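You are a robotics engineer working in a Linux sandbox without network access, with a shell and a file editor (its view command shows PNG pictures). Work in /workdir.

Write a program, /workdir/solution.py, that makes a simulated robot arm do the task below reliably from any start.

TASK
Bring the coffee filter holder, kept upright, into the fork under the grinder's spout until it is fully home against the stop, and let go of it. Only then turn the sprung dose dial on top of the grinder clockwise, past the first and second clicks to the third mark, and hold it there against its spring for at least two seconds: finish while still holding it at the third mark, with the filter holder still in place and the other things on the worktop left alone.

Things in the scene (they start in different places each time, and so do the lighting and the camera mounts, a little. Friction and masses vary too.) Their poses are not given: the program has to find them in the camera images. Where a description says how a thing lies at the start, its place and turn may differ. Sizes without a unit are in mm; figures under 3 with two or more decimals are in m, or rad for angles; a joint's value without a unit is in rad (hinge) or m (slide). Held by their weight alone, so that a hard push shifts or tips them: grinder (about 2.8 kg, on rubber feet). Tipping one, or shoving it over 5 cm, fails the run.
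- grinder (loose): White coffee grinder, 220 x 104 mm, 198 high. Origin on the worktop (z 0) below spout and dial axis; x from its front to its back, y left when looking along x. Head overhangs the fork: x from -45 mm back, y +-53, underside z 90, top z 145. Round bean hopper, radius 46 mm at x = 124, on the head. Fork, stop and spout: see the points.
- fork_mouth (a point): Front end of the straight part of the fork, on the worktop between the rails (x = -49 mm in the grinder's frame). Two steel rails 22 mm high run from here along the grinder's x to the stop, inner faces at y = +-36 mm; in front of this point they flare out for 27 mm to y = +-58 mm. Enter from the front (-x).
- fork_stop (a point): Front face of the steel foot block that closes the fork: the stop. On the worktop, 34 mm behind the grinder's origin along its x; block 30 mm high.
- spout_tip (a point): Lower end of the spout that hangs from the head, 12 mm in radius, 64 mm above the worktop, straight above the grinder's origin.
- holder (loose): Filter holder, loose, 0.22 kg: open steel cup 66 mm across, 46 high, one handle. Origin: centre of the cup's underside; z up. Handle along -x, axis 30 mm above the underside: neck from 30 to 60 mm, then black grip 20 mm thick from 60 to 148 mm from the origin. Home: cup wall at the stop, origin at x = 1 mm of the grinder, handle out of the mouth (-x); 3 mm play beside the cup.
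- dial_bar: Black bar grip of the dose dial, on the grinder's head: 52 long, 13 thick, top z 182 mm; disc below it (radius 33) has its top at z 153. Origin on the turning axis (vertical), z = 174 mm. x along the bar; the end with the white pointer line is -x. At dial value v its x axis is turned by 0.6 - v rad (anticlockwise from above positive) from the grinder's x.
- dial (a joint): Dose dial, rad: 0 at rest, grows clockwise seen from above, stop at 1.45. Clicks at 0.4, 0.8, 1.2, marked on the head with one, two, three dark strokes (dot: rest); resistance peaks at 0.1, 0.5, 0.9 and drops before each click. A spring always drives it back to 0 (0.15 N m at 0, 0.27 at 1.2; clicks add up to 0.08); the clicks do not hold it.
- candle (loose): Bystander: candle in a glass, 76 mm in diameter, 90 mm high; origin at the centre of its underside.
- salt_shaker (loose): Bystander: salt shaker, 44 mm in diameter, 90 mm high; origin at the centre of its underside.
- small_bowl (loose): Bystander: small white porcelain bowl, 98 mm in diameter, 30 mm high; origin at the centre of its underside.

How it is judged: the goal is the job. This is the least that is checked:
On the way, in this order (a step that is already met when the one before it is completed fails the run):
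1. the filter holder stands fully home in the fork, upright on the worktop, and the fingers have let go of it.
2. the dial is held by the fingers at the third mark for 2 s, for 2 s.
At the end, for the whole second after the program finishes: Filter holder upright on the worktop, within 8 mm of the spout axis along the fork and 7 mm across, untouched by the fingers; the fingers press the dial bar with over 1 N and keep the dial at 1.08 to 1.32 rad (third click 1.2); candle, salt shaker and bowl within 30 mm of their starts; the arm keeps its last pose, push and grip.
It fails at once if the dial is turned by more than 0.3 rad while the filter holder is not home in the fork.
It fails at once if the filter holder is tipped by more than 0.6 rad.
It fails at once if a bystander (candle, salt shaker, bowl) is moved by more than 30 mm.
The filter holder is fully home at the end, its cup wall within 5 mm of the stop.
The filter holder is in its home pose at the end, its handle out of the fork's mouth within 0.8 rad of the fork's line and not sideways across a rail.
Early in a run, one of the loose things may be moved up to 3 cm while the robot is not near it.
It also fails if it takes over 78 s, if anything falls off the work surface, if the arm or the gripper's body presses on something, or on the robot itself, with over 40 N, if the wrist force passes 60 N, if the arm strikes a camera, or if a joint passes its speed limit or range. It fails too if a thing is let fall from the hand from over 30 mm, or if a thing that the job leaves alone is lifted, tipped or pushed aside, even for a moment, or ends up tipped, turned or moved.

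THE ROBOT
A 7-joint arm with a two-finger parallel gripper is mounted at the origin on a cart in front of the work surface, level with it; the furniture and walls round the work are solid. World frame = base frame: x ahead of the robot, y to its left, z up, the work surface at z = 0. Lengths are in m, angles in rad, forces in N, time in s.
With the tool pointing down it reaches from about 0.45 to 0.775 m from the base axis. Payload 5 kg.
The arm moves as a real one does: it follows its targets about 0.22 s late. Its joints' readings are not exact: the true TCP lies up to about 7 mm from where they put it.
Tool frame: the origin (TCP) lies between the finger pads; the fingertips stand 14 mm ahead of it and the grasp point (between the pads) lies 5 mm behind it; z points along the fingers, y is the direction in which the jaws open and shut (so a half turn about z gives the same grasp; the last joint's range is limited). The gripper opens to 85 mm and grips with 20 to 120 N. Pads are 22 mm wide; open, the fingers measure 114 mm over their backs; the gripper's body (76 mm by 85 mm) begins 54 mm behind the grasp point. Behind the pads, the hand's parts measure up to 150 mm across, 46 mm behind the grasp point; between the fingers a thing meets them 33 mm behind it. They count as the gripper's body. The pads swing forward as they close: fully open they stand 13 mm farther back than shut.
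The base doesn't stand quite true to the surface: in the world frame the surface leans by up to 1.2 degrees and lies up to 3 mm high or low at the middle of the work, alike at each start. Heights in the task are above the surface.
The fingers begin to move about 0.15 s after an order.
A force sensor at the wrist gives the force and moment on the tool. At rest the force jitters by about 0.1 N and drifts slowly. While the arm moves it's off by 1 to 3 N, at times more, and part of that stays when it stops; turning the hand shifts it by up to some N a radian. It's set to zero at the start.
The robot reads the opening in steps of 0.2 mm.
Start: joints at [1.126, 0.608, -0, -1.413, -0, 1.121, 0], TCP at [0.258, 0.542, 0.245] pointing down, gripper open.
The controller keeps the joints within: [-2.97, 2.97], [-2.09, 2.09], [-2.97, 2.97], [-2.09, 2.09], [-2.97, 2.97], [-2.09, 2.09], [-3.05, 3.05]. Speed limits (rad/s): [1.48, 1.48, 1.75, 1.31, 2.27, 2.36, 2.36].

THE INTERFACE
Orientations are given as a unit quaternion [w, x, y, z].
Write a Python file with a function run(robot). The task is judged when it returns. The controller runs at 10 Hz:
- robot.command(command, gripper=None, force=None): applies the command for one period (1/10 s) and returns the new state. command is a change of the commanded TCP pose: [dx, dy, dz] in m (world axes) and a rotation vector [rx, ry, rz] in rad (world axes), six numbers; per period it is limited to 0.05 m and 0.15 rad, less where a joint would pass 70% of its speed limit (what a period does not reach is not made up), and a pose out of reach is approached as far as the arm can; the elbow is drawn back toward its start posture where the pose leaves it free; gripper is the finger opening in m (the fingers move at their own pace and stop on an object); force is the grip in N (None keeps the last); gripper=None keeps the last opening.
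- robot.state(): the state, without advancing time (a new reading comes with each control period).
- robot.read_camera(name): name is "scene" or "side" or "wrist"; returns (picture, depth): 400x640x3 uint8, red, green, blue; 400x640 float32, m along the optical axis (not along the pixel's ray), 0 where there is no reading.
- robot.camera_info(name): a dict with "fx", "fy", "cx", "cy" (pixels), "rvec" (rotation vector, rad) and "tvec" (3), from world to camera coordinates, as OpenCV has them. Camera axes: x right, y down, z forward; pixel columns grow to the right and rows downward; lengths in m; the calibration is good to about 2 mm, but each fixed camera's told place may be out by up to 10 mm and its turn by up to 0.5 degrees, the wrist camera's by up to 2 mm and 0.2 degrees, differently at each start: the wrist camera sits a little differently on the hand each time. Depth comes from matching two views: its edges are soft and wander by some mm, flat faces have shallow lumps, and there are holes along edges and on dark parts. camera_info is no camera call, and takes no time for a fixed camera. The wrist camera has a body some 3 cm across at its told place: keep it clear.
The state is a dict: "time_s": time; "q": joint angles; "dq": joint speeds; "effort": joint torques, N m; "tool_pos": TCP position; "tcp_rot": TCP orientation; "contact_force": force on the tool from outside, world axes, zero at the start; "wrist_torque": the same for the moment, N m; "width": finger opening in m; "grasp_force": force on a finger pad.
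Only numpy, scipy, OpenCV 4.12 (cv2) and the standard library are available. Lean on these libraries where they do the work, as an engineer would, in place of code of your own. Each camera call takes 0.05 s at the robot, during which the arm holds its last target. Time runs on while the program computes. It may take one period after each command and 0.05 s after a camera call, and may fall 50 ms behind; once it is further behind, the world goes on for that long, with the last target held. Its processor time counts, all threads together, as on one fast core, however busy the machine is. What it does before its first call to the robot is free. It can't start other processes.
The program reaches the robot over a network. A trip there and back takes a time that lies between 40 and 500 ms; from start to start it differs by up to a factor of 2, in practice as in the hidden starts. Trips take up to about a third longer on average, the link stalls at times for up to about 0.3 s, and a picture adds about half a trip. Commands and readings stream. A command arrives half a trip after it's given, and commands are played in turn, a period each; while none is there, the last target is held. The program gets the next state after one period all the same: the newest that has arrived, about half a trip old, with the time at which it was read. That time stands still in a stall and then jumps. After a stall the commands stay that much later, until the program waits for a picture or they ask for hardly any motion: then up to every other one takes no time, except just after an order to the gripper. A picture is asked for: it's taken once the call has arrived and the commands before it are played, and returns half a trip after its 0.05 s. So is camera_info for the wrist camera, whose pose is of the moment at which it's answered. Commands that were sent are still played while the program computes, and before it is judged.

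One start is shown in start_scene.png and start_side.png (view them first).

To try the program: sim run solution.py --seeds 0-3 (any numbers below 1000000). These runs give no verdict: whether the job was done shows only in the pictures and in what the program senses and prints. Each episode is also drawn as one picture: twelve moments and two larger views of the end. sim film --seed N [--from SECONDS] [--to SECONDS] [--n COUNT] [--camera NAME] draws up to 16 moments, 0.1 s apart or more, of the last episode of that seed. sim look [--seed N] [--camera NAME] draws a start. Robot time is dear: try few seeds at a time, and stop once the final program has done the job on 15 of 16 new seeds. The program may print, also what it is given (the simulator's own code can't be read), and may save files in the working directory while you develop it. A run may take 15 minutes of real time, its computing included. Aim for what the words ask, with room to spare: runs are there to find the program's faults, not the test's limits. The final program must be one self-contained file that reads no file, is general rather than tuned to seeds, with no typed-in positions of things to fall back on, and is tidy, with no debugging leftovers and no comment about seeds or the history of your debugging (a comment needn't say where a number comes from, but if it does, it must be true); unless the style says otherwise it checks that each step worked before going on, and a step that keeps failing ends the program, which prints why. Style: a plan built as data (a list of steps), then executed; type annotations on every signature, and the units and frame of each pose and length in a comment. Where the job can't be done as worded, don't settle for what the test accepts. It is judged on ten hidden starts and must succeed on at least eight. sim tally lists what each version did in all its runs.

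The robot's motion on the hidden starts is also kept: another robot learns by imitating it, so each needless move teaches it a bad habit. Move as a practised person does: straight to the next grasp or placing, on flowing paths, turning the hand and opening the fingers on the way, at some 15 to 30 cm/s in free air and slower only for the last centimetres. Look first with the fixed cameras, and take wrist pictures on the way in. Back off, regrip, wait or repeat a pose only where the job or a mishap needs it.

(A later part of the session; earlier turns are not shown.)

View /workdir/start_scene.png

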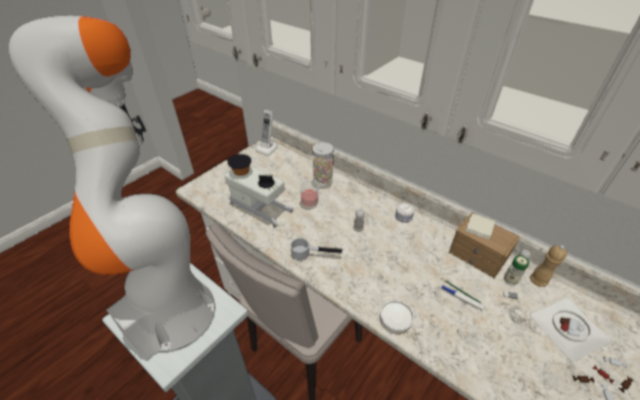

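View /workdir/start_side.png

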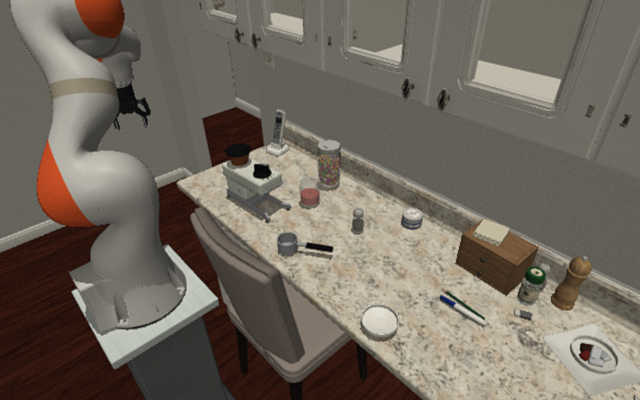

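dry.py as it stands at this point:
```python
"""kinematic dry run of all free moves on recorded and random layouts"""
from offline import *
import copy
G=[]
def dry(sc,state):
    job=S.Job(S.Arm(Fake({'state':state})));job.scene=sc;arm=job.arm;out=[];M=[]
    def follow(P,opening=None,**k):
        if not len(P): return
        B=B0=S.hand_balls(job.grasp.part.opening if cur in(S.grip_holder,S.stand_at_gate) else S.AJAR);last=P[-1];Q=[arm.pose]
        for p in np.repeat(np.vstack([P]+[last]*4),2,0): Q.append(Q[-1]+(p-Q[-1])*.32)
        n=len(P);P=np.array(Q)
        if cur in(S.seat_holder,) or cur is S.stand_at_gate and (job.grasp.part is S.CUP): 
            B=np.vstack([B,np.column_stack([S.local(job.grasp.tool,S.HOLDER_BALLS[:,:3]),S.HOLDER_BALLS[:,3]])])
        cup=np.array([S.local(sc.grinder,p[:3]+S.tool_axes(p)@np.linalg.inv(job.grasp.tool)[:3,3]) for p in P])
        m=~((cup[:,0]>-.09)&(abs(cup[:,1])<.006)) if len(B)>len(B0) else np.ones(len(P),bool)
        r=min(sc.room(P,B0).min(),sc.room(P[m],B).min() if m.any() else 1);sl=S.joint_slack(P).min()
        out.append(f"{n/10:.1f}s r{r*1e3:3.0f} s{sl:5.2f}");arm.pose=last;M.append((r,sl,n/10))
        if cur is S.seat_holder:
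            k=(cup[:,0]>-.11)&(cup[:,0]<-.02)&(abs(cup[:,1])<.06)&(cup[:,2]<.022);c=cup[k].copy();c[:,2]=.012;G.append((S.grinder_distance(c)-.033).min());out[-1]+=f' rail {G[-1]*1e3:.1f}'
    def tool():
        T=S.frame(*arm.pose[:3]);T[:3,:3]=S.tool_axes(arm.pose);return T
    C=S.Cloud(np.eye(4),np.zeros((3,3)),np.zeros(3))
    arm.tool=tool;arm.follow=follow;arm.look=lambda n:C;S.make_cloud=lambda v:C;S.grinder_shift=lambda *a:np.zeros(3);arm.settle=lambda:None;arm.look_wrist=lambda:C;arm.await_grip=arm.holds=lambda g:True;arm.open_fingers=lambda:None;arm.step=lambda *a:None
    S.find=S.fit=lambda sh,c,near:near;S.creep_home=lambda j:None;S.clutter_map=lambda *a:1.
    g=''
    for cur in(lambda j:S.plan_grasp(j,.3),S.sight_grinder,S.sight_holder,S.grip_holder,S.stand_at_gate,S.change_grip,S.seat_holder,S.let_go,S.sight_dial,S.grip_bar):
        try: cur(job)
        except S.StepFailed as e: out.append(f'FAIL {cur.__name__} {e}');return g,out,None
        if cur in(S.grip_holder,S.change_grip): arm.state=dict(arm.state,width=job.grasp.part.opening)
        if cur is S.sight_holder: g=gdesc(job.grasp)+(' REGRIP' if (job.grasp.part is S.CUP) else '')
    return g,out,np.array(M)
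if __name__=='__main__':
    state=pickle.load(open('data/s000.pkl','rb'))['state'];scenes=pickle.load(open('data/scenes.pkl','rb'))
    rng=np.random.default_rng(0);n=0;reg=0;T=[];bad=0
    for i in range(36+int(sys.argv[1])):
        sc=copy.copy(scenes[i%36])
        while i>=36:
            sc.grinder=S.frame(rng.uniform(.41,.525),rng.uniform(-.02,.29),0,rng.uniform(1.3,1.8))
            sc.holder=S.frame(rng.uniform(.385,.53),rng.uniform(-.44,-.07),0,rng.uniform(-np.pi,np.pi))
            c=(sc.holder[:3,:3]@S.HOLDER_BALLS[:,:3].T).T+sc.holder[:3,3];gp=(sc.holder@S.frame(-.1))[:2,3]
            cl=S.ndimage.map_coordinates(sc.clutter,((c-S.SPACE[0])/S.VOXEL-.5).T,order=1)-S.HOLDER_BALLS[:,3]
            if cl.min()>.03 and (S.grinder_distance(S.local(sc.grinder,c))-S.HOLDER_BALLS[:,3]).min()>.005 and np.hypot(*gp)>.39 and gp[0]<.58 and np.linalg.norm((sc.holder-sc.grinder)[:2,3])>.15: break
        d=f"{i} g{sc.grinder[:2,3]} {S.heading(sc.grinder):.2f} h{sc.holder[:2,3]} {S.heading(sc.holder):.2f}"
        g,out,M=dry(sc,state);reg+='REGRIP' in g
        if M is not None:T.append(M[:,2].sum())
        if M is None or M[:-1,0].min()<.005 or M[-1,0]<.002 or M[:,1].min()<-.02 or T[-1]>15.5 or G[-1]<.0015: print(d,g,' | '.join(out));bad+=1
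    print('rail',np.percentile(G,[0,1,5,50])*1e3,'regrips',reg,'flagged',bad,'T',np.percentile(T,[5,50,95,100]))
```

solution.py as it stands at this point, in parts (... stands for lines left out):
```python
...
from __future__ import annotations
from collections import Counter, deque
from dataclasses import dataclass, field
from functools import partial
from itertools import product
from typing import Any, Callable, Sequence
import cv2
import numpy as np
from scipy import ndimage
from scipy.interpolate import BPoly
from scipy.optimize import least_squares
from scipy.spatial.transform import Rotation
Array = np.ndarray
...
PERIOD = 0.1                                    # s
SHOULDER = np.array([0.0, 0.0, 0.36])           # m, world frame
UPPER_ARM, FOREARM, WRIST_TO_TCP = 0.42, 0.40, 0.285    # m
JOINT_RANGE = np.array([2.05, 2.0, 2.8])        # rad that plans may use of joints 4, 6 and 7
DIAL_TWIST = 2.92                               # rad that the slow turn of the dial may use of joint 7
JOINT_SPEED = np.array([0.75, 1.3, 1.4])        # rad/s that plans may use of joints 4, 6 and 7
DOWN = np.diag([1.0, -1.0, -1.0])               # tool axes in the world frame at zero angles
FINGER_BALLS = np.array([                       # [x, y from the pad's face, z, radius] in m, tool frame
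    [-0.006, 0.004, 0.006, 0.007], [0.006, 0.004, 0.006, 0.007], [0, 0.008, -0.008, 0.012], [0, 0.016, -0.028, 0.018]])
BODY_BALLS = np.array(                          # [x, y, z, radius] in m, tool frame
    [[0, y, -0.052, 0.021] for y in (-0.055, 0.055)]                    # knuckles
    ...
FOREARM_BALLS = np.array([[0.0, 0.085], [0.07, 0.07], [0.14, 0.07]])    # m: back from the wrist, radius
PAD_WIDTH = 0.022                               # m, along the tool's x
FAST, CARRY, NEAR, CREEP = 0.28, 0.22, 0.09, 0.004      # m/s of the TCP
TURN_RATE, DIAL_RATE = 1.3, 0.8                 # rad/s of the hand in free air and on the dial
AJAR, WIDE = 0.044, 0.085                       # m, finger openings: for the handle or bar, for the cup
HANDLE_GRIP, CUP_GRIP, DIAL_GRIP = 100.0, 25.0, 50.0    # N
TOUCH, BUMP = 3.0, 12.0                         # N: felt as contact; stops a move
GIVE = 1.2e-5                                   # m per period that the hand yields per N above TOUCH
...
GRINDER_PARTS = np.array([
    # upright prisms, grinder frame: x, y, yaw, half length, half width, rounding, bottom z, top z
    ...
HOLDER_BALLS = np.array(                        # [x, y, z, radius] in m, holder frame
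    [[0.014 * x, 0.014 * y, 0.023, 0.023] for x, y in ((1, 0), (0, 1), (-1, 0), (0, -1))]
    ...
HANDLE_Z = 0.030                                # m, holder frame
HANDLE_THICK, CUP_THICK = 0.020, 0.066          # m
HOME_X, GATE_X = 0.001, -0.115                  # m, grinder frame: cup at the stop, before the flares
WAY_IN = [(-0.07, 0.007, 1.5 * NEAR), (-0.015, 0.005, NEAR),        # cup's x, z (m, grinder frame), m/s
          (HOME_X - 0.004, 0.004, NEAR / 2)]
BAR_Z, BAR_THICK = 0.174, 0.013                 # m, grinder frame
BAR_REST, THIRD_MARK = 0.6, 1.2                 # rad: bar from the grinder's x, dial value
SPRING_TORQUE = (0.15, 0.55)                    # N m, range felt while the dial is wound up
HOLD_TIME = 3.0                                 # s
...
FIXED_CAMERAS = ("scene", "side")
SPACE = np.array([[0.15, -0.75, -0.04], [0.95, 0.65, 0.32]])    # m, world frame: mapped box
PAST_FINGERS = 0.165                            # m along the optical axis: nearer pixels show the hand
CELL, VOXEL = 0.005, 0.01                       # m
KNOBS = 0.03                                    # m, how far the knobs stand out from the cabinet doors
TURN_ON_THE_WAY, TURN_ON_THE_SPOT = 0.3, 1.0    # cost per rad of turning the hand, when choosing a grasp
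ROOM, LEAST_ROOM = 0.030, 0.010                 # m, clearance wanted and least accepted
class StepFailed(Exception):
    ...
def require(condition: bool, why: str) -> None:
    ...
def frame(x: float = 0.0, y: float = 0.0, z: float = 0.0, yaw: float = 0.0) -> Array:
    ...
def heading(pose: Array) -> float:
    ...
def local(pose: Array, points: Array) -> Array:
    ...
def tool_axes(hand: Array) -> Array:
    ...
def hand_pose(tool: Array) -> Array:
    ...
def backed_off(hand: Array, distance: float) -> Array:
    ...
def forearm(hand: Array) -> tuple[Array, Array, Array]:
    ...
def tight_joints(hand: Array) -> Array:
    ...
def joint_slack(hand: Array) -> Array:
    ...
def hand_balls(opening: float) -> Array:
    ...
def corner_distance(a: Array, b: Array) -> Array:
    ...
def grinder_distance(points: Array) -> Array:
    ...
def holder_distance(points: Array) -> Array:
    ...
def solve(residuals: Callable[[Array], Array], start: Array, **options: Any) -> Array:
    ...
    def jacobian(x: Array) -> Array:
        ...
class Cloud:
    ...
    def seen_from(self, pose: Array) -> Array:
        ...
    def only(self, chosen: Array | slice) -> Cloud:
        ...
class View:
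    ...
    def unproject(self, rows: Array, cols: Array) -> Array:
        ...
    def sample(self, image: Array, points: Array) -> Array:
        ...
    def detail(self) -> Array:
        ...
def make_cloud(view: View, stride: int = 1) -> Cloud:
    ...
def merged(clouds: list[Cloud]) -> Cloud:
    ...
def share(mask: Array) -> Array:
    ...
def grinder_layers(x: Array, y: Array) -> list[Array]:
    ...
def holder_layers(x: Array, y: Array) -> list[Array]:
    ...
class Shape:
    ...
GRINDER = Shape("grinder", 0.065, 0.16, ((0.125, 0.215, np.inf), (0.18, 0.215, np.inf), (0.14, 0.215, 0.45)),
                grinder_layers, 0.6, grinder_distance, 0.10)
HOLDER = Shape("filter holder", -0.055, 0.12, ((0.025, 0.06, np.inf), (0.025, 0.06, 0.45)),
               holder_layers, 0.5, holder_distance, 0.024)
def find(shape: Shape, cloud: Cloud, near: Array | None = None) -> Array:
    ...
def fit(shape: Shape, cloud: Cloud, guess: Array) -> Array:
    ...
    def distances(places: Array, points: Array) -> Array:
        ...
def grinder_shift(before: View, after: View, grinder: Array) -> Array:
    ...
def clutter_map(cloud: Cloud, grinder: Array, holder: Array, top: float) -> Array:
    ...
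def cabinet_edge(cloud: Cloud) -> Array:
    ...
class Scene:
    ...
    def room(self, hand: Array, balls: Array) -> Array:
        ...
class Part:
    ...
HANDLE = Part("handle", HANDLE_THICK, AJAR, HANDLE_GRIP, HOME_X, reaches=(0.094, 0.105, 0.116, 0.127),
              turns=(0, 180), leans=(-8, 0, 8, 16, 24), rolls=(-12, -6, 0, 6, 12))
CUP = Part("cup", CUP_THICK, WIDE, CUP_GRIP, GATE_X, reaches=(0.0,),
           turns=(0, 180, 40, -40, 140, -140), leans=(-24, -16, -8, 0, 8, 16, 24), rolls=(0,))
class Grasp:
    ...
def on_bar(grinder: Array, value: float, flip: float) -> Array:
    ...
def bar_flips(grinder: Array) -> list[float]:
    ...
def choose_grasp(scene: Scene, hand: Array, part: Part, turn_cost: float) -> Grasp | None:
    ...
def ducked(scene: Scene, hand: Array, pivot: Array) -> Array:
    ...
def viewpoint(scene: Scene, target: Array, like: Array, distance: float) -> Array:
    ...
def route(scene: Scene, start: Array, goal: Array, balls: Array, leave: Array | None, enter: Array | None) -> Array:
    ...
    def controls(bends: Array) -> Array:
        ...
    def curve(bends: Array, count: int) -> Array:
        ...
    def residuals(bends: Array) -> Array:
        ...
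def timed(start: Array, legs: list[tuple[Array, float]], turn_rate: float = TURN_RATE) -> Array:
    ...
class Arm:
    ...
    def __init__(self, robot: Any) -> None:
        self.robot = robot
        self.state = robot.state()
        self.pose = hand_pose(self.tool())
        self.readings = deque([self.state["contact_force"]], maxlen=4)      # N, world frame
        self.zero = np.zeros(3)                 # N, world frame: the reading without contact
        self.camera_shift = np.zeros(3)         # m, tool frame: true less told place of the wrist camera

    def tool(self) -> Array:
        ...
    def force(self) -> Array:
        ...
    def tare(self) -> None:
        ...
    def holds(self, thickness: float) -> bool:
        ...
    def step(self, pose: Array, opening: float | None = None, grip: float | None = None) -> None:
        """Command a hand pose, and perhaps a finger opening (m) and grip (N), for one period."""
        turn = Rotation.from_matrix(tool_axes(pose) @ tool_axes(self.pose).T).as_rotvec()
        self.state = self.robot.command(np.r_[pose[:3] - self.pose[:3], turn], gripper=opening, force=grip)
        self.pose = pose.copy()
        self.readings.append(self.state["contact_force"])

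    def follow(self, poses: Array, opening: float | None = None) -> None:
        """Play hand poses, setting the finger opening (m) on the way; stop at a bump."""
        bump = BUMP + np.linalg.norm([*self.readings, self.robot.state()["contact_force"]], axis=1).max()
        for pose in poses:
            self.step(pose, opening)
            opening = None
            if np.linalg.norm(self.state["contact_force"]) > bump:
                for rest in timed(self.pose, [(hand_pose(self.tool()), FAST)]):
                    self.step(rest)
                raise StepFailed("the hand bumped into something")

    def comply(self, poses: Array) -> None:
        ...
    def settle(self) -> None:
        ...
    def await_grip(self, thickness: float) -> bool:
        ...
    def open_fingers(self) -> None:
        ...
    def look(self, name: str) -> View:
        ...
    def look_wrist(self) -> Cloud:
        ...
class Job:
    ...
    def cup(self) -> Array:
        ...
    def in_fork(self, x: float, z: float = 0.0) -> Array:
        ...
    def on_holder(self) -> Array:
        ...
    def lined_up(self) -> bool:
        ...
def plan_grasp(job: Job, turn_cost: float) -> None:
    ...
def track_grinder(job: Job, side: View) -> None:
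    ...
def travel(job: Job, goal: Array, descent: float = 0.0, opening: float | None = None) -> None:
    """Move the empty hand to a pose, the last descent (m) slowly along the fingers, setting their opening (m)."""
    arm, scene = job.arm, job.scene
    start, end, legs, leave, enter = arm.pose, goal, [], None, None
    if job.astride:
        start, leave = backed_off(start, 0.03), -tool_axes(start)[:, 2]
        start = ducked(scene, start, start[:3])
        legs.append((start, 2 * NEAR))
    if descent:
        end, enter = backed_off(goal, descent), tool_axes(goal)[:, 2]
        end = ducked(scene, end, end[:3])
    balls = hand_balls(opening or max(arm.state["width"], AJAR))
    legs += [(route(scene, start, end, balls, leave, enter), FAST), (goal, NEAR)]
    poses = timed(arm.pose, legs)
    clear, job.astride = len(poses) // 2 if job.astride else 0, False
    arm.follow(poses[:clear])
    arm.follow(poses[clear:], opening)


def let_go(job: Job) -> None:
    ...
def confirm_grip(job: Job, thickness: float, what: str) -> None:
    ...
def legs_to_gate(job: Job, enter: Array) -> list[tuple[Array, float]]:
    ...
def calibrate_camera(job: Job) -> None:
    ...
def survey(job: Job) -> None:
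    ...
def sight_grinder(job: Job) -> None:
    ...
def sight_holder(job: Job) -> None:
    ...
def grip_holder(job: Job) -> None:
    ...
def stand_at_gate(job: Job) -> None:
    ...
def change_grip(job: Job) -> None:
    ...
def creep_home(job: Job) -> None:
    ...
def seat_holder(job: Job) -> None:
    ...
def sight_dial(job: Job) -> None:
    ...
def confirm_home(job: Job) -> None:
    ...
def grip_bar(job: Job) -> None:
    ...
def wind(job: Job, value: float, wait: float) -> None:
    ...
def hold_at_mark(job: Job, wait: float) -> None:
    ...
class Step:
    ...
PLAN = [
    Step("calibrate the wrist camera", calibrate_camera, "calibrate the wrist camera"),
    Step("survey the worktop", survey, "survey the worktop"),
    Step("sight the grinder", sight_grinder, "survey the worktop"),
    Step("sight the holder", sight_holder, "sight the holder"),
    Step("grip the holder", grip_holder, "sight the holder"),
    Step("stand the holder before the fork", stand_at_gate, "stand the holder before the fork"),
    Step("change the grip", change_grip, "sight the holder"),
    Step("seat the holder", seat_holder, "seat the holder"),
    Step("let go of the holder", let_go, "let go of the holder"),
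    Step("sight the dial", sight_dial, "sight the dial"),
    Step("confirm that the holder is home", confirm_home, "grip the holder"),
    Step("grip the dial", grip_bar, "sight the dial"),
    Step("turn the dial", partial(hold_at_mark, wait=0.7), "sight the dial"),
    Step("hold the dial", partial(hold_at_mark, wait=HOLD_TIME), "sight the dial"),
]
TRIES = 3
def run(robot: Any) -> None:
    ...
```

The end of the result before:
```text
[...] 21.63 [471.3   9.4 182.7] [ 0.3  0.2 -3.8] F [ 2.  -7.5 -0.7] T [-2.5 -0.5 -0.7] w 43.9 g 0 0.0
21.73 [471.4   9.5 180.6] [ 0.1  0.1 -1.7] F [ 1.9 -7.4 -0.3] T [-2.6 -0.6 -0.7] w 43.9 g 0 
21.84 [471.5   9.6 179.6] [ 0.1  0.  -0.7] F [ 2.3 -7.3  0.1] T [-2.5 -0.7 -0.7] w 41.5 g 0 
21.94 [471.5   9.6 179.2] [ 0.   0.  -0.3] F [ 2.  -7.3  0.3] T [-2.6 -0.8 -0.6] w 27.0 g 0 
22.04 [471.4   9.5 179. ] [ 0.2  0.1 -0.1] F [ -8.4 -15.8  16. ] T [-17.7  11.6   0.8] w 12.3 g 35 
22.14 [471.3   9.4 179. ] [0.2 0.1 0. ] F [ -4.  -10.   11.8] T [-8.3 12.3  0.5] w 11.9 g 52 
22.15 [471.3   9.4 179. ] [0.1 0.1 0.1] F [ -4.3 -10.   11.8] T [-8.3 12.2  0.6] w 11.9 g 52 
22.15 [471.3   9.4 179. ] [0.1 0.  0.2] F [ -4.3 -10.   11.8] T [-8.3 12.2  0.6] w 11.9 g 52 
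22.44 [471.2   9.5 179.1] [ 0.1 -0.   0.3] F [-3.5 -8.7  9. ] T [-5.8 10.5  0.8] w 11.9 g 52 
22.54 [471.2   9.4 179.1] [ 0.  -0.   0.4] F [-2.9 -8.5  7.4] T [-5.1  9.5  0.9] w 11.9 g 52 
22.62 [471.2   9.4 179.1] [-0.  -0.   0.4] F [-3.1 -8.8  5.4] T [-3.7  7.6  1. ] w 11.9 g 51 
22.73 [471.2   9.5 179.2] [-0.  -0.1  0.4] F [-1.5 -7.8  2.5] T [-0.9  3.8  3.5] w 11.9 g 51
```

```bash
cd /workdir; python3 - <<'E'
s=open('solution.py').read()
def rep(a,b):
    global s
    assert s.count(a)>=1,a
    s=s.replace(a,b)
def between(a,b,new):
    global s
    i=s.index(a);j=s.index(b,i) if b else len(s);s=s[:i]+new+s[j:]
between("    def follow(","                for rest in timed",'''    def follow(self, poses: Array, opening: float | None = None, opening_at: int = 0) -> None:
        """Play hand poses, setting the finger opening (m) at one of them; stop at a bump.

        The force reading drifts as the hand turns, so a bump is a sudden change of it. The first
        periods do not count: the hand may still be leaving a contact.
        """
        for index, pose in enumerate(poses):
            self.step(pose, opening if index == opening_at else None)
            if index > 8 and np.linalg.norm(self.readings[-1] - self.readings[0]) > BUMP:
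''')
rep("maxlen=4)      #","maxlen=5)      #")
rep("""    clear, job.astride = len(poses) // 2 if job.astride else 0, False
    arm.follow(poses[:clear])
    arm.follow(poses[clear:], opening)
""","""    clear_at = len(poses) // 2 if job.astride else 0
    job.astride = False
    arm.follow(poses, opening, clear_at)
""")
open('solution.py','w').write(s)
E
sed -i 's/def follow(P,opening=None,\*\*k)/def follow(P,*a)/' dry.py; cat solution.py; awk 'length>120' solution.py | wc -l
```

```text
"""Seat the filter holder in the grinder's fork, then hold the dose dial at its third mark.

Units are m, rad, N and s throughout. Two kinds of pose are used:
  frame      4x4 matrix from a thing's own frame (as the task describes it) to the world frame;
  hand pose  [x, y, z, yaw, pitch, roll] of the TCP in the world frame. Zero angles point the tool
             straight down; yaw is not wrapped, so it also says which way joint 7 is wound.
"""
from __future__ import annotations

from collections import Counter, deque
from dataclasses import dataclass, field
from functools import partial
from itertools import product
from typing import Any, Callable, Sequence

import cv2
import numpy as np
from scipy import ndimage
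from scipy.interpolate import BPoly
from scipy.optimize import least_squares
from scipy.spatial.transform import Rotation

Array = np.ndarray

# ---------------------------------------------------------------- robot
PERIOD = 0.1                                    # s
SHOULDER = np.array([0.0, 0.0, 0.36])           # m, world frame
UPPER_ARM, FOREARM, WRIST_TO_TCP = 0.42, 0.40, 0.285    # m
JOINT_RANGE = np.array([2.05, 2.0, 2.8])        # rad that plans may use of joints 4, 6 and 7
DIAL_TWIST = 2.92                               # rad that the slow turn of the dial may use of joint 7
JOINT_SPEED = np.array([0.75, 1.3, 1.4])        # rad/s that plans may use of joints 4, 6 and 7
DOWN = np.diag([1.0, -1.0, -1.0])               # tool axes in the world frame at zero angles
FINGER_BALLS = np.array([                       # [x, y from the pad's face, z, radius] in m, tool frame
    [-0.006, 0.004, 0.006, 0.007], [0.006, 0.004, 0.006, 0.007], [0, 0.008, -0.008, 0.012], [0, 0.016, -0.028, 0.018]])
BODY_BALLS = np.array(                          # [x, y, z, radius] in m, tool frame
    [[0, y, -0.052, 0.021] for y in (-0.055, 0.055)]                    # knuckles
    + [[0, 0, z, 0.041] for z in (-0.075, -0.105, -0.135)]              # gripper
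    + [[0, 0, -0.18, 0.055], [0, 0, -WRIST_TO_TCP, 0.085]]              # flange, wrist
    + [[0.068, -0.013, -0.129, 0.022]])                                 # wrist camera
FOREARM_BALLS = np.array([[0.0, 0.085], [0.07, 0.07], [0.14, 0.07]])    # m: back from the wrist, radius
PAD_WIDTH = 0.022                               # m, along the tool's x
FAST, CARRY, NEAR, CREEP = 0.28, 0.22, 0.09, 0.004      # m/s of the TCP
TURN_RATE, DIAL_RATE = 1.3, 0.8                 # rad/s of the hand in free air and on the dial
AJAR, WIDE = 0.044, 0.085                       # m, finger openings: for the handle or bar, for the cup
HANDLE_GRIP, CUP_GRIP, DIAL_GRIP = 100.0, 25.0, 50.0    # N
TOUCH, BUMP = 3.0, 12.0                         # N: felt as contact; stops a move
GIVE = 1.2e-5                                   # m per period that the hand yields per N above TOUCH

# ---------------------------------------------------------------- things
GRINDER_PARTS = np.array([
    # upright prisms, grinder frame: x, y, yaw, half length, half width, rounding, bottom z, top z
    [0.065, 0, 0, 0.104, 0.047, 0.006, 0.090, 0.146],       # head
    [0, 0, 0, 0, 0, 0.033, 0.145, 0.154],                   # dial disc
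    [0, 0, 0.6, 0.026, 0.0065, 0, 0.150, 0.183],            # dial bar at rest
    [0.124, 0, 0, 0, 0, 0.046, 0.170, 0.199],               # hopper
    [0.105, 0, 0, 0.071, 0.052, 0, 0, 0.090],               # foot block and column
    [0, 0, 0, 0, 0, 0.012, 0.064, 0.090],                   # spout
    [-0.008, 0.040, 0, 0.042, 0.004, 0, 0, 0.022],          # rails
    [-0.008, -0.040, 0, 0.042, 0.004, 0, 0, 0.022],
    [-0.061, 0.050, -0.68, 0.018, 0.004, 0, 0, 0.022],      # flares
    [-0.061, -0.050, 0.68, 0.018, 0.004, 0, 0, 0.022]])
HOLDER_BALLS = np.array(                        # [x, y, z, radius] in m, holder frame
    [[0.014 * x, 0.014 * y, 0.023, 0.023] for x, y in ((1, 0), (0, 1), (-1, 0), (0, -1))]
    + [[x, 0, 0.030, 0.012] for x in (-0.06, -0.085, -0.11, -0.138)])
HANDLE_Z = 0.030                                # m, holder frame
HANDLE_THICK, CUP_THICK = 0.020, 0.066          # m
HOME_X, GATE_X = 0.001, -0.115                  # m, grinder frame: cup at the stop, before the flares
WAY_IN = [(-0.07, 0.007, 1.5 * NEAR), (-0.015, 0.005, NEAR),        # cup's x, z (m, grinder frame), m/s
          (HOME_X - 0.004, 0.004, NEAR / 2)]
BAR_Z, BAR_THICK = 0.174, 0.013                 # m, grinder frame
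BAR_REST, THIRD_MARK = 0.6, 1.2                 # rad: bar from the grinder's x, dial value
SPRING_TORQUE = (0.15, 0.55)                    # N m, range felt while the dial is wound up
HOLD_TIME = 3.0                                 # s

# ---------------------------------------------------------------- maps
FIXED_CAMERAS = ("scene", "side")
SPACE = np.array([[0.15, -0.75, -0.04], [0.95, 0.65, 0.32]])    # m, world frame: mapped box
PAST_FINGERS = 0.165                            # m along the optical axis: nearer pixels show the hand
CELL, VOXEL = 0.005, 0.01                       # m
KNOBS = 0.03                                    # m, how far the knobs stand out from the cabinet doors
TURN_ON_THE_WAY, TURN_ON_THE_SPOT = 0.3, 1.0    # cost per rad of turning the hand, when choosing a grasp
ROOM, LEAST_ROOM = 0.030, 0.010                 # m, clearance wanted and least accepted


class StepFailed(Exception):
    """A step did not have the effect it should."""


def require(condition: bool, why: str) -> None:
    if not condition:
        raise StepFailed(why)


# ================================================================ geometry
def frame(x: float = 0.0, y: float = 0.0, z: float = 0.0, yaw: float = 0.0) -> Array:
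    """Shift (m) and turn about z (rad), as a 4x4 matrix."""
    c, s = np.cos(yaw), np.sin(yaw)
    return np.array([[c, -s, 0, x], [s, c, 0, y], [0, 0, 1, z], [0, 0, 0, 1]])


def heading(pose: Array) -> float:
    """Angle (rad) of a frame's x axis about its parent's z."""
    return float(np.arctan2(pose[1, 0], pose[0, 0]))


def local(pose: Array, points: Array) -> Array:
    """World points (m) expressed in the given frame."""
    return (points - pose[:3, 3]) @ pose[:3, :3]


def tool_axes(hand: Array) -> Array:
    """Rotation matrices, tool to world, of hand poses."""
    turns = Rotation.from_euler("ZYX", hand[..., 3:].reshape(-1, 3))
    return (turns.as_matrix() @ DOWN).reshape(*hand.shape[:-1], 3, 3)


def hand_pose(tool: Array) -> Array:
    """Hand poses of tool frames, wound the way that joint 7 can take."""
    angles = Rotation.from_matrix(tool[..., :3, :3] @ DOWN).as_euler("ZYX")
    wrist = tool[..., :3, 3] - WRIST_TO_TCP * tool[..., :3, 2]
    bearing = np.arctan2(wrist[..., 1], wrist[..., 0])
    angles[..., 0] += 2 * np.pi * np.round((bearing - angles[..., 0]) / (2 * np.pi))
    return np.concatenate([tool[..., :3, 3], angles], axis=-1)


def backed_off(hand: Array, distance: float) -> Array:
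    """Hand poses moved back along the fingers by a distance (m)."""
    return np.concatenate([hand[..., :3] - distance * tool_axes(hand)[..., 2], hand[..., 3:]], axis=-1)


def forearm(hand: Array) -> tuple[Array, Array, Array]:
    """Wrist centre (m), forearm direction (world frame) and elbow bend (rad) at hand poses, elbow up."""
    wrist = backed_off(hand, WRIST_TO_TCP)[..., :3]
    x, y, z = np.moveaxis(wrist - SHOULDER, -1, 0)
    out = np.hypot(x, y)
    bend = np.arccos(np.clip((out ** 2 + z ** 2 - UPPER_ARM ** 2 - FOREARM ** 2) / (2 * UPPER_ARM * FOREARM), -1, 1))
    slope = np.arctan2(out, z) + bend - np.arctan2(FOREARM * np.sin(bend), UPPER_ARM + FOREARM * np.cos(bend))
    return wrist, np.stack([np.sin(slope) * x / out, np.sin(slope) * y / out, np.cos(slope)], -1), bend


def tight_joints(hand: Array) -> Array:
    """Joints 4, 6 and 7 (rad) at hand poses: the ones whose limits matter here."""
    wrist, direction, bend = forearm(hand)
    seen = np.einsum("...i,...ij->...j", direction, tool_axes(hand))
    twist = np.arctan2(-seen[..., 1], seen[..., 0])
    twist += 2 * np.pi * np.round((np.arctan2(wrist[..., 1], wrist[..., 0]) - hand[..., 3] - twist) / (2 * np.pi))
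    return np.stack([-bend, np.arccos(np.clip(seen[..., 2], -1, 1)), twist], -1)


def joint_slack(hand: Array) -> Array:
    """Angle (rad) left to the nearest planning limit of a joint; negative beyond it."""
    return (JOINT_RANGE - np.abs(tight_joints(hand))).min(axis=-1)


def hand_balls(opening: float) -> Array:
    """Balls ([x, y, z, radius] in m, tool frame) that cover the hand at a finger opening (m)."""
    finger = FINGER_BALLS + [0, opening / 2, 0, 0]
    return np.vstack([finger, finger * [1, -1, 1, 1], BODY_BALLS])


def corner_distance(a: Array, b: Array) -> Array:
    """Signed distance (m) from the region where both signed distances a and b are negative."""
    return np.sqrt(np.maximum(a, 0) ** 2 + np.maximum(b, 0) ** 2) + np.minimum(np.maximum(a, b), 0)


def grinder_distance(points: Array) -> Array:
    """Signed distance (m) of points in the grinder frame from the grinder."""
    x0, y0, yaw, length, width, rounding, bottom, top = GRINDER_PARTS.T.astype(np.float32)[..., None]
    x, y, z = points.reshape(-1, 3).T.astype(np.float32)
    x, y, c, s = x - x0, y - y0, np.cos(yaw), np.sin(yaw)
    outline = corner_distance(np.abs(c * x + s * y) - length, np.abs(c * y - s * x) - width) - rounding
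    return corner_distance(outline, np.maximum(bottom - z, z - top)).min(axis=0).reshape(points.shape[:-1])


def holder_distance(points: Array) -> Array:
    """Signed distance (m) of points in the holder frame from the cup's wall, the neck and the grip."""
    x, y, z = points.T
    off_axis = np.hypot(y, z - HANDLE_Z)
    return np.min([corner_distance(np.abs(np.hypot(x, y) - 0.032) - 0.001, z - 0.046),
                   corner_distance(off_axis - 0.006, np.abs(x + 0.046) - 0.014),
                   corner_distance(off_axis - HANDLE_THICK / 2, np.abs(x + 0.104) - 0.044)], axis=0)


def solve(residuals: Callable[[Array], Array], start: Array, **options: Any) -> Array:
    """Least squares for a function that maps a batch of parameter rows to a batch of residual rows."""
    nudge = 2e-4

    def jacobian(x: Array) -> Array:
        rows = residuals(np.vstack([x, x + nudge * np.eye(len(x))]))
        return (rows[1:] - rows[0]).T / nudge

    return least_squares(lambda x: residuals(x[None])[0], start, jacobian, **options).x


# ================================================================ seeing
@dataclass
class Cloud:
    """What one or more cameras see, measured from the worktop."""
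    worktop: Array      # frame: z = 0 is the worktop, x and y are near those of the world frame
    points: Array       # m, worktop frame
    shade: Array        # brightness of each point; the worktop's is 1

    def seen_from(self, pose: Array) -> Array:
        """The points (m) in a given frame."""
        return local(np.linalg.inv(self.worktop) @ pose, self.points)

    def only(self, chosen: Array | slice) -> Cloud:
        return Cloud(self.worktop, self.points[chosen], self.shade[chosen])


@dataclass
class View:
    """One camera's pictures and its calibration."""
    picture: Array
    depth: Array        # m along the optical axis
    info: dict[str, Any]

    def unproject(self, rows: Array, cols: Array) -> Array:
        """World points (m) of pixels."""
        info = self.info
        rays = np.column_stack([(cols - info["cx"]) / info["fx"], (rows - info["cy"]) / info["fy"], np.ones(len(rows))])
        return (rays * self.depth[rows, cols, None] - info["tvec"]) @ Rotation.from_rotvec(info["rvec"]).as_matrix()

    def sample(self, image: Array, points: Array) -> Array:
        """Values of an image of this view where a 2-D array of world points (m) appears."""
        info = self.info
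        x, y, z = np.moveaxis(points @ Rotation.from_rotvec(info["rvec"]).as_matrix().T + info["tvec"], -1, 0)
        return cv2.remap(image, np.float32(info["fx"] * x / z + info["cx"]), np.float32(info["fy"] * y / z + info["cy"]),
                         cv2.INTER_LINEAR)

    def detail(self) -> Array:
        """Fine contrast of the picture, which shadows change little."""
        log = np.log(cv2.cvtColor(self.picture, cv2.COLOR_RGB2GRAY).astype(np.float32) + 30)
        return cv2.GaussianBlur(log, (0, 0), 0.8) - cv2.GaussianBlur(log, (0, 0), 2.0)


def make_cloud(view: View, stride: int = 1) -> Cloud:
    """Cloud of every stride-th pixel, with the worktop's plane fitted."""
    rows, cols = stride * np.array(np.nonzero(view.depth[::stride, ::stride] > PAST_FINGERS))
    points = view.unproject(rows, cols)
    inside = np.all(points > SPACE[0], axis=1) & np.all(points[:, :2] < SPACE[1, :2], axis=1)
    points, grey = points[inside], cv2.cvtColor(view.picture, cv2.COLOR_RGB2GRAY)[rows[inside], cols[inside]]
    basis = np.column_stack([points[::5, :2], np.ones(len(points[::5]))])
    height = points[::5, 2]
    for band in (0.03, 0.015, 0.008, 0.005):
        flat = np.abs(height) < band
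        require(flat.sum() > 200, "the worktop is not in view")
        plane = np.linalg.lstsq(basis[flat], points[::5, 2][flat], rcond=None)[0]
        height = points[::5, 2] - basis @ plane
    worktop = frame(z=plane[2])
    worktop[:3, :3] = Rotation.from_rotvec([plane[1], -plane[0], 0]).as_matrix()
    return Cloud(worktop, local(worktop, points), grey / np.median(grey[::5][flat]))


def merged(clouds: list[Cloud]) -> Cloud:
    """Clouds laid on the nominal worktop, which removes their height errors."""
    return Cloud(frame(), np.vstack([c.points for c in clouds]), np.concatenate([c.shade for c in clouds]))


def share(mask: Array) -> Array:
    return (mask / mask.sum()).astype(np.float32)


def grinder_layers(x: Array, y: Array) -> list[Array]:
    """Top-view weights, at x, y (m, grinder frame), for tall, very tall and dark tall points."""
    outline = np.maximum(np.abs(x - 0.065) - 0.110, np.abs(y) - 0.053)
    head, around = outline < 0, (outline > 0.015) & (outline < 0.04)
    hopper, dial = np.hypot(x - 0.124, y) < 0.046, np.hypot(x, y) < 0.033
    return [share(head) - share(around), share(hopper) - share(head & (x < 0.06)),
            (share(hopper) + share(dial)) / 2 - share(head & ~hopper & ~dial)]


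def holder_layers(x: Array, y: Array) -> list[Array]:
    """Top-view weights, at x, y (m, holder frame), for low and dark low points."""
    radius, along_grip = np.hypot(x, y), np.abs(x + 0.104) < 0.044
    wall, grip = np.abs(radius - 0.032) < 0.006, along_grip & (np.abs(y) < 0.01)
    around = ((np.abs(radius - 0.054) < 0.006) & (np.abs(y) > 0.02)
              | along_grip & (np.abs(np.abs(y) - 0.03) < 0.008))
    return [(share(wall) + share(grip)) / 2 - share(around), share(grip) / 2]


@dataclass(frozen=True)
class Shape:
    """How to recognise a thing."""
    name: str
    middle: float                                   # m, x of its middle in its own frame
    radius: float                                   # m, extent of its layers about the middle
    bands: tuple[tuple[float, float, float], ...]   # per layer: lowest z, highest z (m), brightest shade
< truncated lines 289-631 >
... WIDE - 0.002):
                return
            self.step(self.pose)
        raise StepFailed("the fingers do not open")

    def look(self, name: str) -> View:
        return View(*self.robot.read_camera(name), self.robot.camera_info(name))

    def look_wrist(self) -> Cloud:
        """Cloud from the wrist camera, taken once the hand is at rest."""
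        self.settle()
        view = self.look("wrist")
        shift = Rotation.from_rotvec(view.info["rvec"]).apply(tool_axes(self.pose) @ self.camera_shift)
        view.info = {**view.info, "tvec": view.info["tvec"] - shift}
        return make_cloud(view, 2)


# ================================================================ the job
@dataclass
class Job:
    """What the steps hand on to each other."""
    arm: Arm
    scene: Scene = field(init=False)
    grasp: Grasp = field(init=False)
    sighted: tuple[Array, View] = field(init=False)     # the grinder's frame, and the side view at that time
    astride: bool = False                       # the open fingers stand round the handle or the bar
    flip: float = 0.0                           # rad, the hand's way round on the bar
    idle_torque: float = 0.0                    # N m about the world's z, read before the dial is gripped

    def cup(self) -> Array:
        """Where the held cup is (m, grinder frame), by the measured tool frame."""
        return local(self.scene.grinder, (self.arm.tool() @ np.linalg.inv(self.grasp.tool))[:3, 3])

    def in_fork(self, x: float, z: float = 0.0) -> Array:
        """Hand pose that has the held cup on the fork's line at x, z (m, grinder frame)."""
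        return hand_pose(self.scene.grinder @ frame(x, 0, z, self.grasp.swing) @ self.grasp.tool)

    def on_holder(self) -> Array:
        """Hand pose that grips the holder where it stands."""
        return hand_pose(self.scene.holder @ self.grasp.tool)

    def lined_up(self) -> bool:
        """Whether the held holder is on the fork's line, no farther out than the gate."""
        x, y, _ = self.cup()
        return x > GATE_X - 0.005 and abs(y) < 0.01 and abs(self.in_fork(x)[3] - self.arm.pose[3]) < 0.2


def plan_grasp(job: Job, turn_cost: float) -> None:
    """Choose a grasp of the handle or, if none serves all the way, one of the cup."""
    scene, hand = job.scene, job.arm.pose
    grasp = choose_grasp(scene, hand, HANDLE, turn_cost) or choose_grasp(scene, hand, CUP, turn_cost)
    require(grasp is not None, "there is no room to grip the filter holder")
    job.grasp = grasp


def track_grinder(job: Job, side: View) -> None:
    """Follow the grinder in the side camera, in case it was moved after the wrist camera measured it."""
    grinder, before = job.sighted
    shift = grinder_shift(before, side, grinder)
    if shift.any():
        job.scene.grinder = frame(*shift) @ grinder


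def travel(job: Job, goal: Array, descent: float = 0.0, opening: float | None = None) -> None:
    """Move the empty hand to a pose, the last descent (m) slowly along the fingers, setting their opening (m)."""
    arm, scene = job.arm, job.scene
    start, end, legs, leave, enter = arm.pose, goal, [], None, None
    if job.astride:
        start, leave = backed_off(start, 0.03), -tool_axes(start)[:, 2]
        start = ducked(scene, start, start[:3])
        legs.append((start, 2 * NEAR))
    if descent:
        end, enter = backed_off(goal, descent), tool_axes(goal)[:, 2]
        end = ducked(scene, end, end[:3])
    balls = hand_balls(opening or max(arm.state["width"], AJAR))
    legs += [(route(scene, start, end, balls, leave, enter), FAST), (goal, NEAR)]
    poses = timed(arm.pose, legs)
    clear_at = len(poses) // 2 if job.astride else 0
    job.astride = False
    arm.follow(poses, opening, clear_at)


def let_go(job: Job) -> None:
    job.arm.open_fingers()
    job.astride = True


def confirm_grip(job: Job, thickness: float, what: str) -> None:
    """Wait for the closing fingers to hold a part of this thickness (m); let go again if they miss it."""
    if not job.arm.await_grip(thickness):
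        width = job.arm.state["width"]
        let_go(job)
        raise StepFailed(f"the fingers closed to {width * 1000:.0f} mm, not on the {what}")


def legs_to_gate(job: Job, enter: Array) -> list[tuple[Array, float]]:
    """Legs that lift the holder and bring it before the fork, arriving along a world direction."""
    up = np.array([0.0, 0.0, 1.0])
    lifted = job.arm.pose + np.r_[0.012 * up, 0, 0, 0]
    load = np.column_stack([local(job.grasp.tool, HOLDER_BALLS[:, :3]), HOLDER_BALLS[:, 3]])
    balls = np.vstack([hand_balls(job.grasp.part.thickness), load])
    return [(lifted, NEAR), (route(job.scene, lifted, job.in_fork(GATE_X, 0.014), balls, up, enter), CARRY)]


# ---------------------------------------------------------------- steps
def calibrate_camera(job: Job) -> None:
    """Find how the wrist camera sits on the hand from where it sees the faces of the open pads."""
    arm = job.arm
    view = arm.look("wrist")
    x, y, z = local(arm.tool(), view.unproject(*np.nonzero((view.depth > 0) & (view.depth < PAST_FINGERS)))).T
    pads = [(np.abs(side * y - arm.state["width"] / 2) < 0.012) & (np.abs(z + 0.015) < 0.01) & (np.abs(x) < 0.025)
            for side in (-1, 1)]
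    inner = [pad & (np.abs(x) < 0.006) for pad in pads]
    require(min(face.sum() for face in inner) > 50, "the wrist camera does not see the pads")
    arm.camera_shift = np.array([PAD_WIDTH / 2 - np.mean([np.percentile(x[pad], 85) for pad in pads]),
                                 -np.mean([np.median(y[face]) for face in inner]), 0.0])


def survey(job: Job) -> None:
    """Find the grinder, the holder and the obstacles with the fixed cameras."""
    cloud = merged([make_cloud(job.arm.look(name)) for name in FIXED_CAMERAS])
    grinder, holder = find(GRINDER, cloud), find(HOLDER, cloud)
    job.scene = Scene(grinder, holder, clutter_map(cloud, grinder, holder, 0.21), cabinet_edge(cloud))
    plan_grasp(job, TURN_ON_THE_WAY)


def sight_grinder(job: Job) -> None:
    """Measure the grinder from above while passing over it on the way to the holder."""
    arm, scene = job.arm, job.scene
    head, pick = (scene.grinder @ frame(0.01, 0, 0.145))[:3, 3], job.on_holder()
    before, after = np.linalg.norm(head - arm.pose[:3]), np.linalg.norm(pick[:3] - head)
    travel(job, viewpoint(scene, head, arm.pose + (pick - arm.pose) * before / (before + after), 0.115))
    earlier, wrist, side = arm.look("side"), arm.look_wrist(), arm.look("side")
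    scene.grinder = find(GRINDER, wrist, scene.grinder)
    if grinder_shift(earlier, side, scene.grinder).any():       # moved just now: the views must agree
        scene.grinder = find(GRINDER, arm.look_wrist(), scene.grinder)
    job.sighted = scene.grinder, side


def sight_holder(job: Job) -> None:
    """Measure the holder from above on the way down to it, note whatever has moved, and settle on the grasp."""
    arm, scene = job.arm, job.scene
    target = (scene.holder @ frame(-0.065 if job.grasp.part is HANDLE else -0.035, 0, HANDLE_Z))[:3, 3]
    travel(job, viewpoint(scene, target, job.on_holder(), 0.14))
    side = arm.look("side")
    track_grinder(job, side)
    wrist = arm.look_wrist()
    scene.holder = find(HOLDER, wrist, scene.holder)
    both = merged([make_cloud(side), wrist.only(slice(None, None, 3))])
    scene.clutter = np.minimum(scene.clutter, clutter_map(both, scene.grinder, scene.holder, 0.10))
    plan_grasp(job, TURN_ON_THE_SPOT)


def grip_holder(job: Job) -> None:
    arm, part = job.arm, job.grasp.part
    travel(job, job.on_holder(), 0.035, part.opening)
    if part is CUP:         # closing while the hand still sinks would press the cup on the worktop
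        arm.settle()
    arm.step(arm.pose, 0.0, part.grip)
    track_grinder(job, arm.look("side"))
    confirm_grip(job, part.thickness, part.name)


def stand_at_gate(job: Job) -> None:
    """If the holder is held by its cup, stand it before the fork, handle out, and let go."""
    arm, scene = job.arm, job.scene
    if job.grasp.part is CUP:
        require(arm.holds(CUP_THICK), "the filter holder is not in the hand")
        arm.follow(timed(arm.pose, legs_to_gate(job, -scene.grinder[:3, 2]) + [(job.in_fork(GATE_X, 0.002), NEAR / 2)]))
        arm.settle()
        scene.holder = scene.grinder @ frame(GATE_X, yaw=job.grasp.swing)
        let_go(job)


def change_grip(job: Job) -> None:
    """If the holder was held by its cup, take it by the handle."""
    if job.grasp.part is CUP:
        plan_grasp(job, TURN_ON_THE_SPOT)
        require(job.grasp.part is HANDLE, "there is no room to grip the handle")
        grip_holder(job)


def creep_home(job: Job) -> None:
    """Creep along the fork and downward, each way until the cup is felt to touch."""
    arm = job.arm
    ways = np.array([job.scene.grinder[:3, 0], -job.scene.grinder[:3, 2]])      # world directions
    felt = np.array([TOUCH, 0.6 * TOUCH])       # N: against the stop; as the worktop takes the weight
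    touched = np.zeros(2, bool)
    arm.tare()
    while not touched.all():
        pushback = -ways @ arm.force()
        friction = np.array([0.5, 0.15]) * np.maximum(pushback[::-1], 0)
        new = ~touched & (pushback > felt + friction)
        touched |= new
        lead = ways @ (arm.pose[:3] - arm.state["tool_pos"])
        advance = np.where(new, 0.0002 - lead, np.where(touched, 0.0, CREEP * PERIOD))
        arm.step(arm.pose + np.r_[advance @ ways, 0, 0, 0])
        x, _, z = job.cup()
        require(x < HOME_X + 0.018 and z > -0.010, "the cup does not meet the stop and the worktop")
        require(np.linalg.norm(arm.force()) < 35 and np.linalg.norm(lead) < 0.04, "the cup is jammed")
    require(x > HOME_X - 0.014 and z < 0.010, "the cup is held up short of its place")
    job.scene.holder = job.scene.grinder @ frame(x, yaw=job.grasp.swing)


def seat_holder(job: Job) -> None:
    """Carry the holder into the fork just above the worktop and stand it against the stop."""
    arm = job.arm
    require(arm.holds(HANDLE_THICK), "the filter holder is not in the hand")
    if job.lined_up():
        start = min(job.cup()[0], HOME_X - 0.005)
        legs = [(job.in_fork(start, 0.005), NEAR)]
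    else:
        start, legs = GATE_X, legs_to_gate(job, job.scene.grinder[:3, 0])
    legs += [(job.in_fork(x, z), speed) for x, z, speed in WAY_IN if x > start]
    try:
        arm.follow(timed(arm.pose, legs))
        creep_home(job)
    except StepFailed:
        x, y, _ = job.cup()
        if x > GATE_X and abs(y) < 0.02:
            arm.follow(timed(arm.pose, [(job.in_fork(x - 0.005, 0.006), NEAR), (job.in_fork(GATE_X, 0.006), NEAR)]))
        track_grinder(job, arm.look("side"))
        raise


def sight_dial(job: Job) -> None:
    """On the way up to the dial, measure the grinder again, and the handle that sticks out of its fork."""
    arm, scene = job.arm, job.scene
    job.flip = min(bar_flips(scene.grinder), key=lambda flip: abs(on_bar(scene.grinder, 0.0, flip)[3] - arm.pose[3]))
    like = on_bar(scene.grinder, 0.75 * BAR_REST, job.flip)
    like[4:] = (0.0 if job.flip else -0.2), 0.0     # facing the grinder, the camera must look ahead a little
    travel(job, viewpoint(scene, (scene.grinder @ frame(-0.042, 0, 0.145))[:3, 3], like, 0.085))
    cloud = arm.look_wrist()
    scene.grinder = find(GRINDER, cloud, scene.grinder)
    scene.holder = fit(HOLDER, cloud.only(cloud.seen_from(scene.grinder)[:, 0] < -0.055), scene.holder)


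def confirm_home(job: Job) -> None:
    x, y, _ = local(job.scene.grinder, job.scene.holder[:3, 3])
    require(x > HOME_X - 0.0045 and abs(y) < 0.015, f"its cup is at x {x * 1000:.0f}, y {y * 1000:.0f} mm")


def grip_bar(job: Job) -> None:
    arm = job.arm
    travel(job, on_bar(job.scene.grinder, 0.0, job.flip), 0.025)
    arm.step(arm.pose)      # the hand lags, and must be down before the pads meet the bar
    arm.step(arm.pose, 0.0, DIAL_GRIP)
    arm.tare()
    job.idle_torque = arm.state["wrist_torque"][2]
    confirm_grip(job, BAR_THICK, "dial's bar")


def wind(job: Job, value: float, wait: float) -> None:
    """Turn the gripped bar about its own axis to a dial value (rad) and stay there for a time (s)."""
    arm = job.arm
    goal = np.r_[arm.pose[:3], on_bar(job.scene.grinder, value, job.flip)[3:]]
    arm.comply(np.vstack([timed(arm.pose, [(goal, NEAR)], DIAL_RATE), np.tile(goal, (round(wait / PERIOD), 1))]))


def hold_at_mark(job: Job, wait: float) -> None:
    """Have the dial at the third mark for a time (s); if it is not felt there, ease it back and let go."""
    arm = job.arm
    wind(job, THIRD_MARK, wait)
    value = THIRD_MARK + on_bar(job.scene.grinder, THIRD_MARK, job.flip)[3] - hand_pose(arm.tool())[3]
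    torque = arm.state["wrist_torque"][2] - job.idle_torque
    if not (arm.holds(BAR_THICK) and abs(value - THIRD_MARK) < 0.08 and SPRING_TORQUE[0] < torque < SPRING_TORQUE[1]):
        wind(job, 0.0, 0.3)
        let_go(job)
        raise StepFailed(f"the hand was at {value:.2f} rad and felt {torque:.2f} N m")


@dataclass(frozen=True)
class Step:
    name: str
    action: Callable[[Job], None]
    resume: str             # the step to go on from if this one fails


PLAN = [
    Step("calibrate the wrist camera", calibrate_camera, "calibrate the wrist camera"),
    Step("survey the worktop", survey, "survey the worktop"),
    Step("sight the grinder", sight_grinder, "survey the worktop"),
    Step("sight the holder", sight_holder, "sight the holder"),
    Step("grip the holder", grip_holder, "sight the holder"),
    Step("stand the holder before the fork", stand_at_gate, "stand the holder before the fork"),
    Step("change the grip", change_grip, "sight the holder"),
    Step("seat the holder", seat_holder, "seat the holder"),
    Step("let go of the holder", let_go, "let go of the holder"),
    Step("sight the dial", sight_dial, "sight the dial"),
    Step("confirm that the holder is home", confirm_home, "grip the holder"),
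    Step("grip the dial", grip_bar, "sight the dial"),
    Step("turn the dial", partial(hold_at_mark, wait=0.7), "sight the dial"),
    Step("hold the dial", partial(hold_at_mark, wait=HOLD_TIME), "sight the dial"),
]
TRIES = 3


def run(robot: Any) -> None:
    """Work through the plan; a step that fails TRIES times ends the program."""
    job, names, failures, index = Job(Arm(robot)), [step.name for step in PLAN], Counter(), 0
    while index < len(PLAN):
        step = PLAN[index]
        try:
            step.action(job)
            index += 1
        except StepFailed as why:
            failures[step.name] += 1
            print(f"Could not {step.name}: {why}.")
            if failures[step.name] == TRIES:
                print("Giving up.")
                return
            index = names.index(step.resume)
    print("The filter holder is home and the dial is held at the third mark.")
1
```

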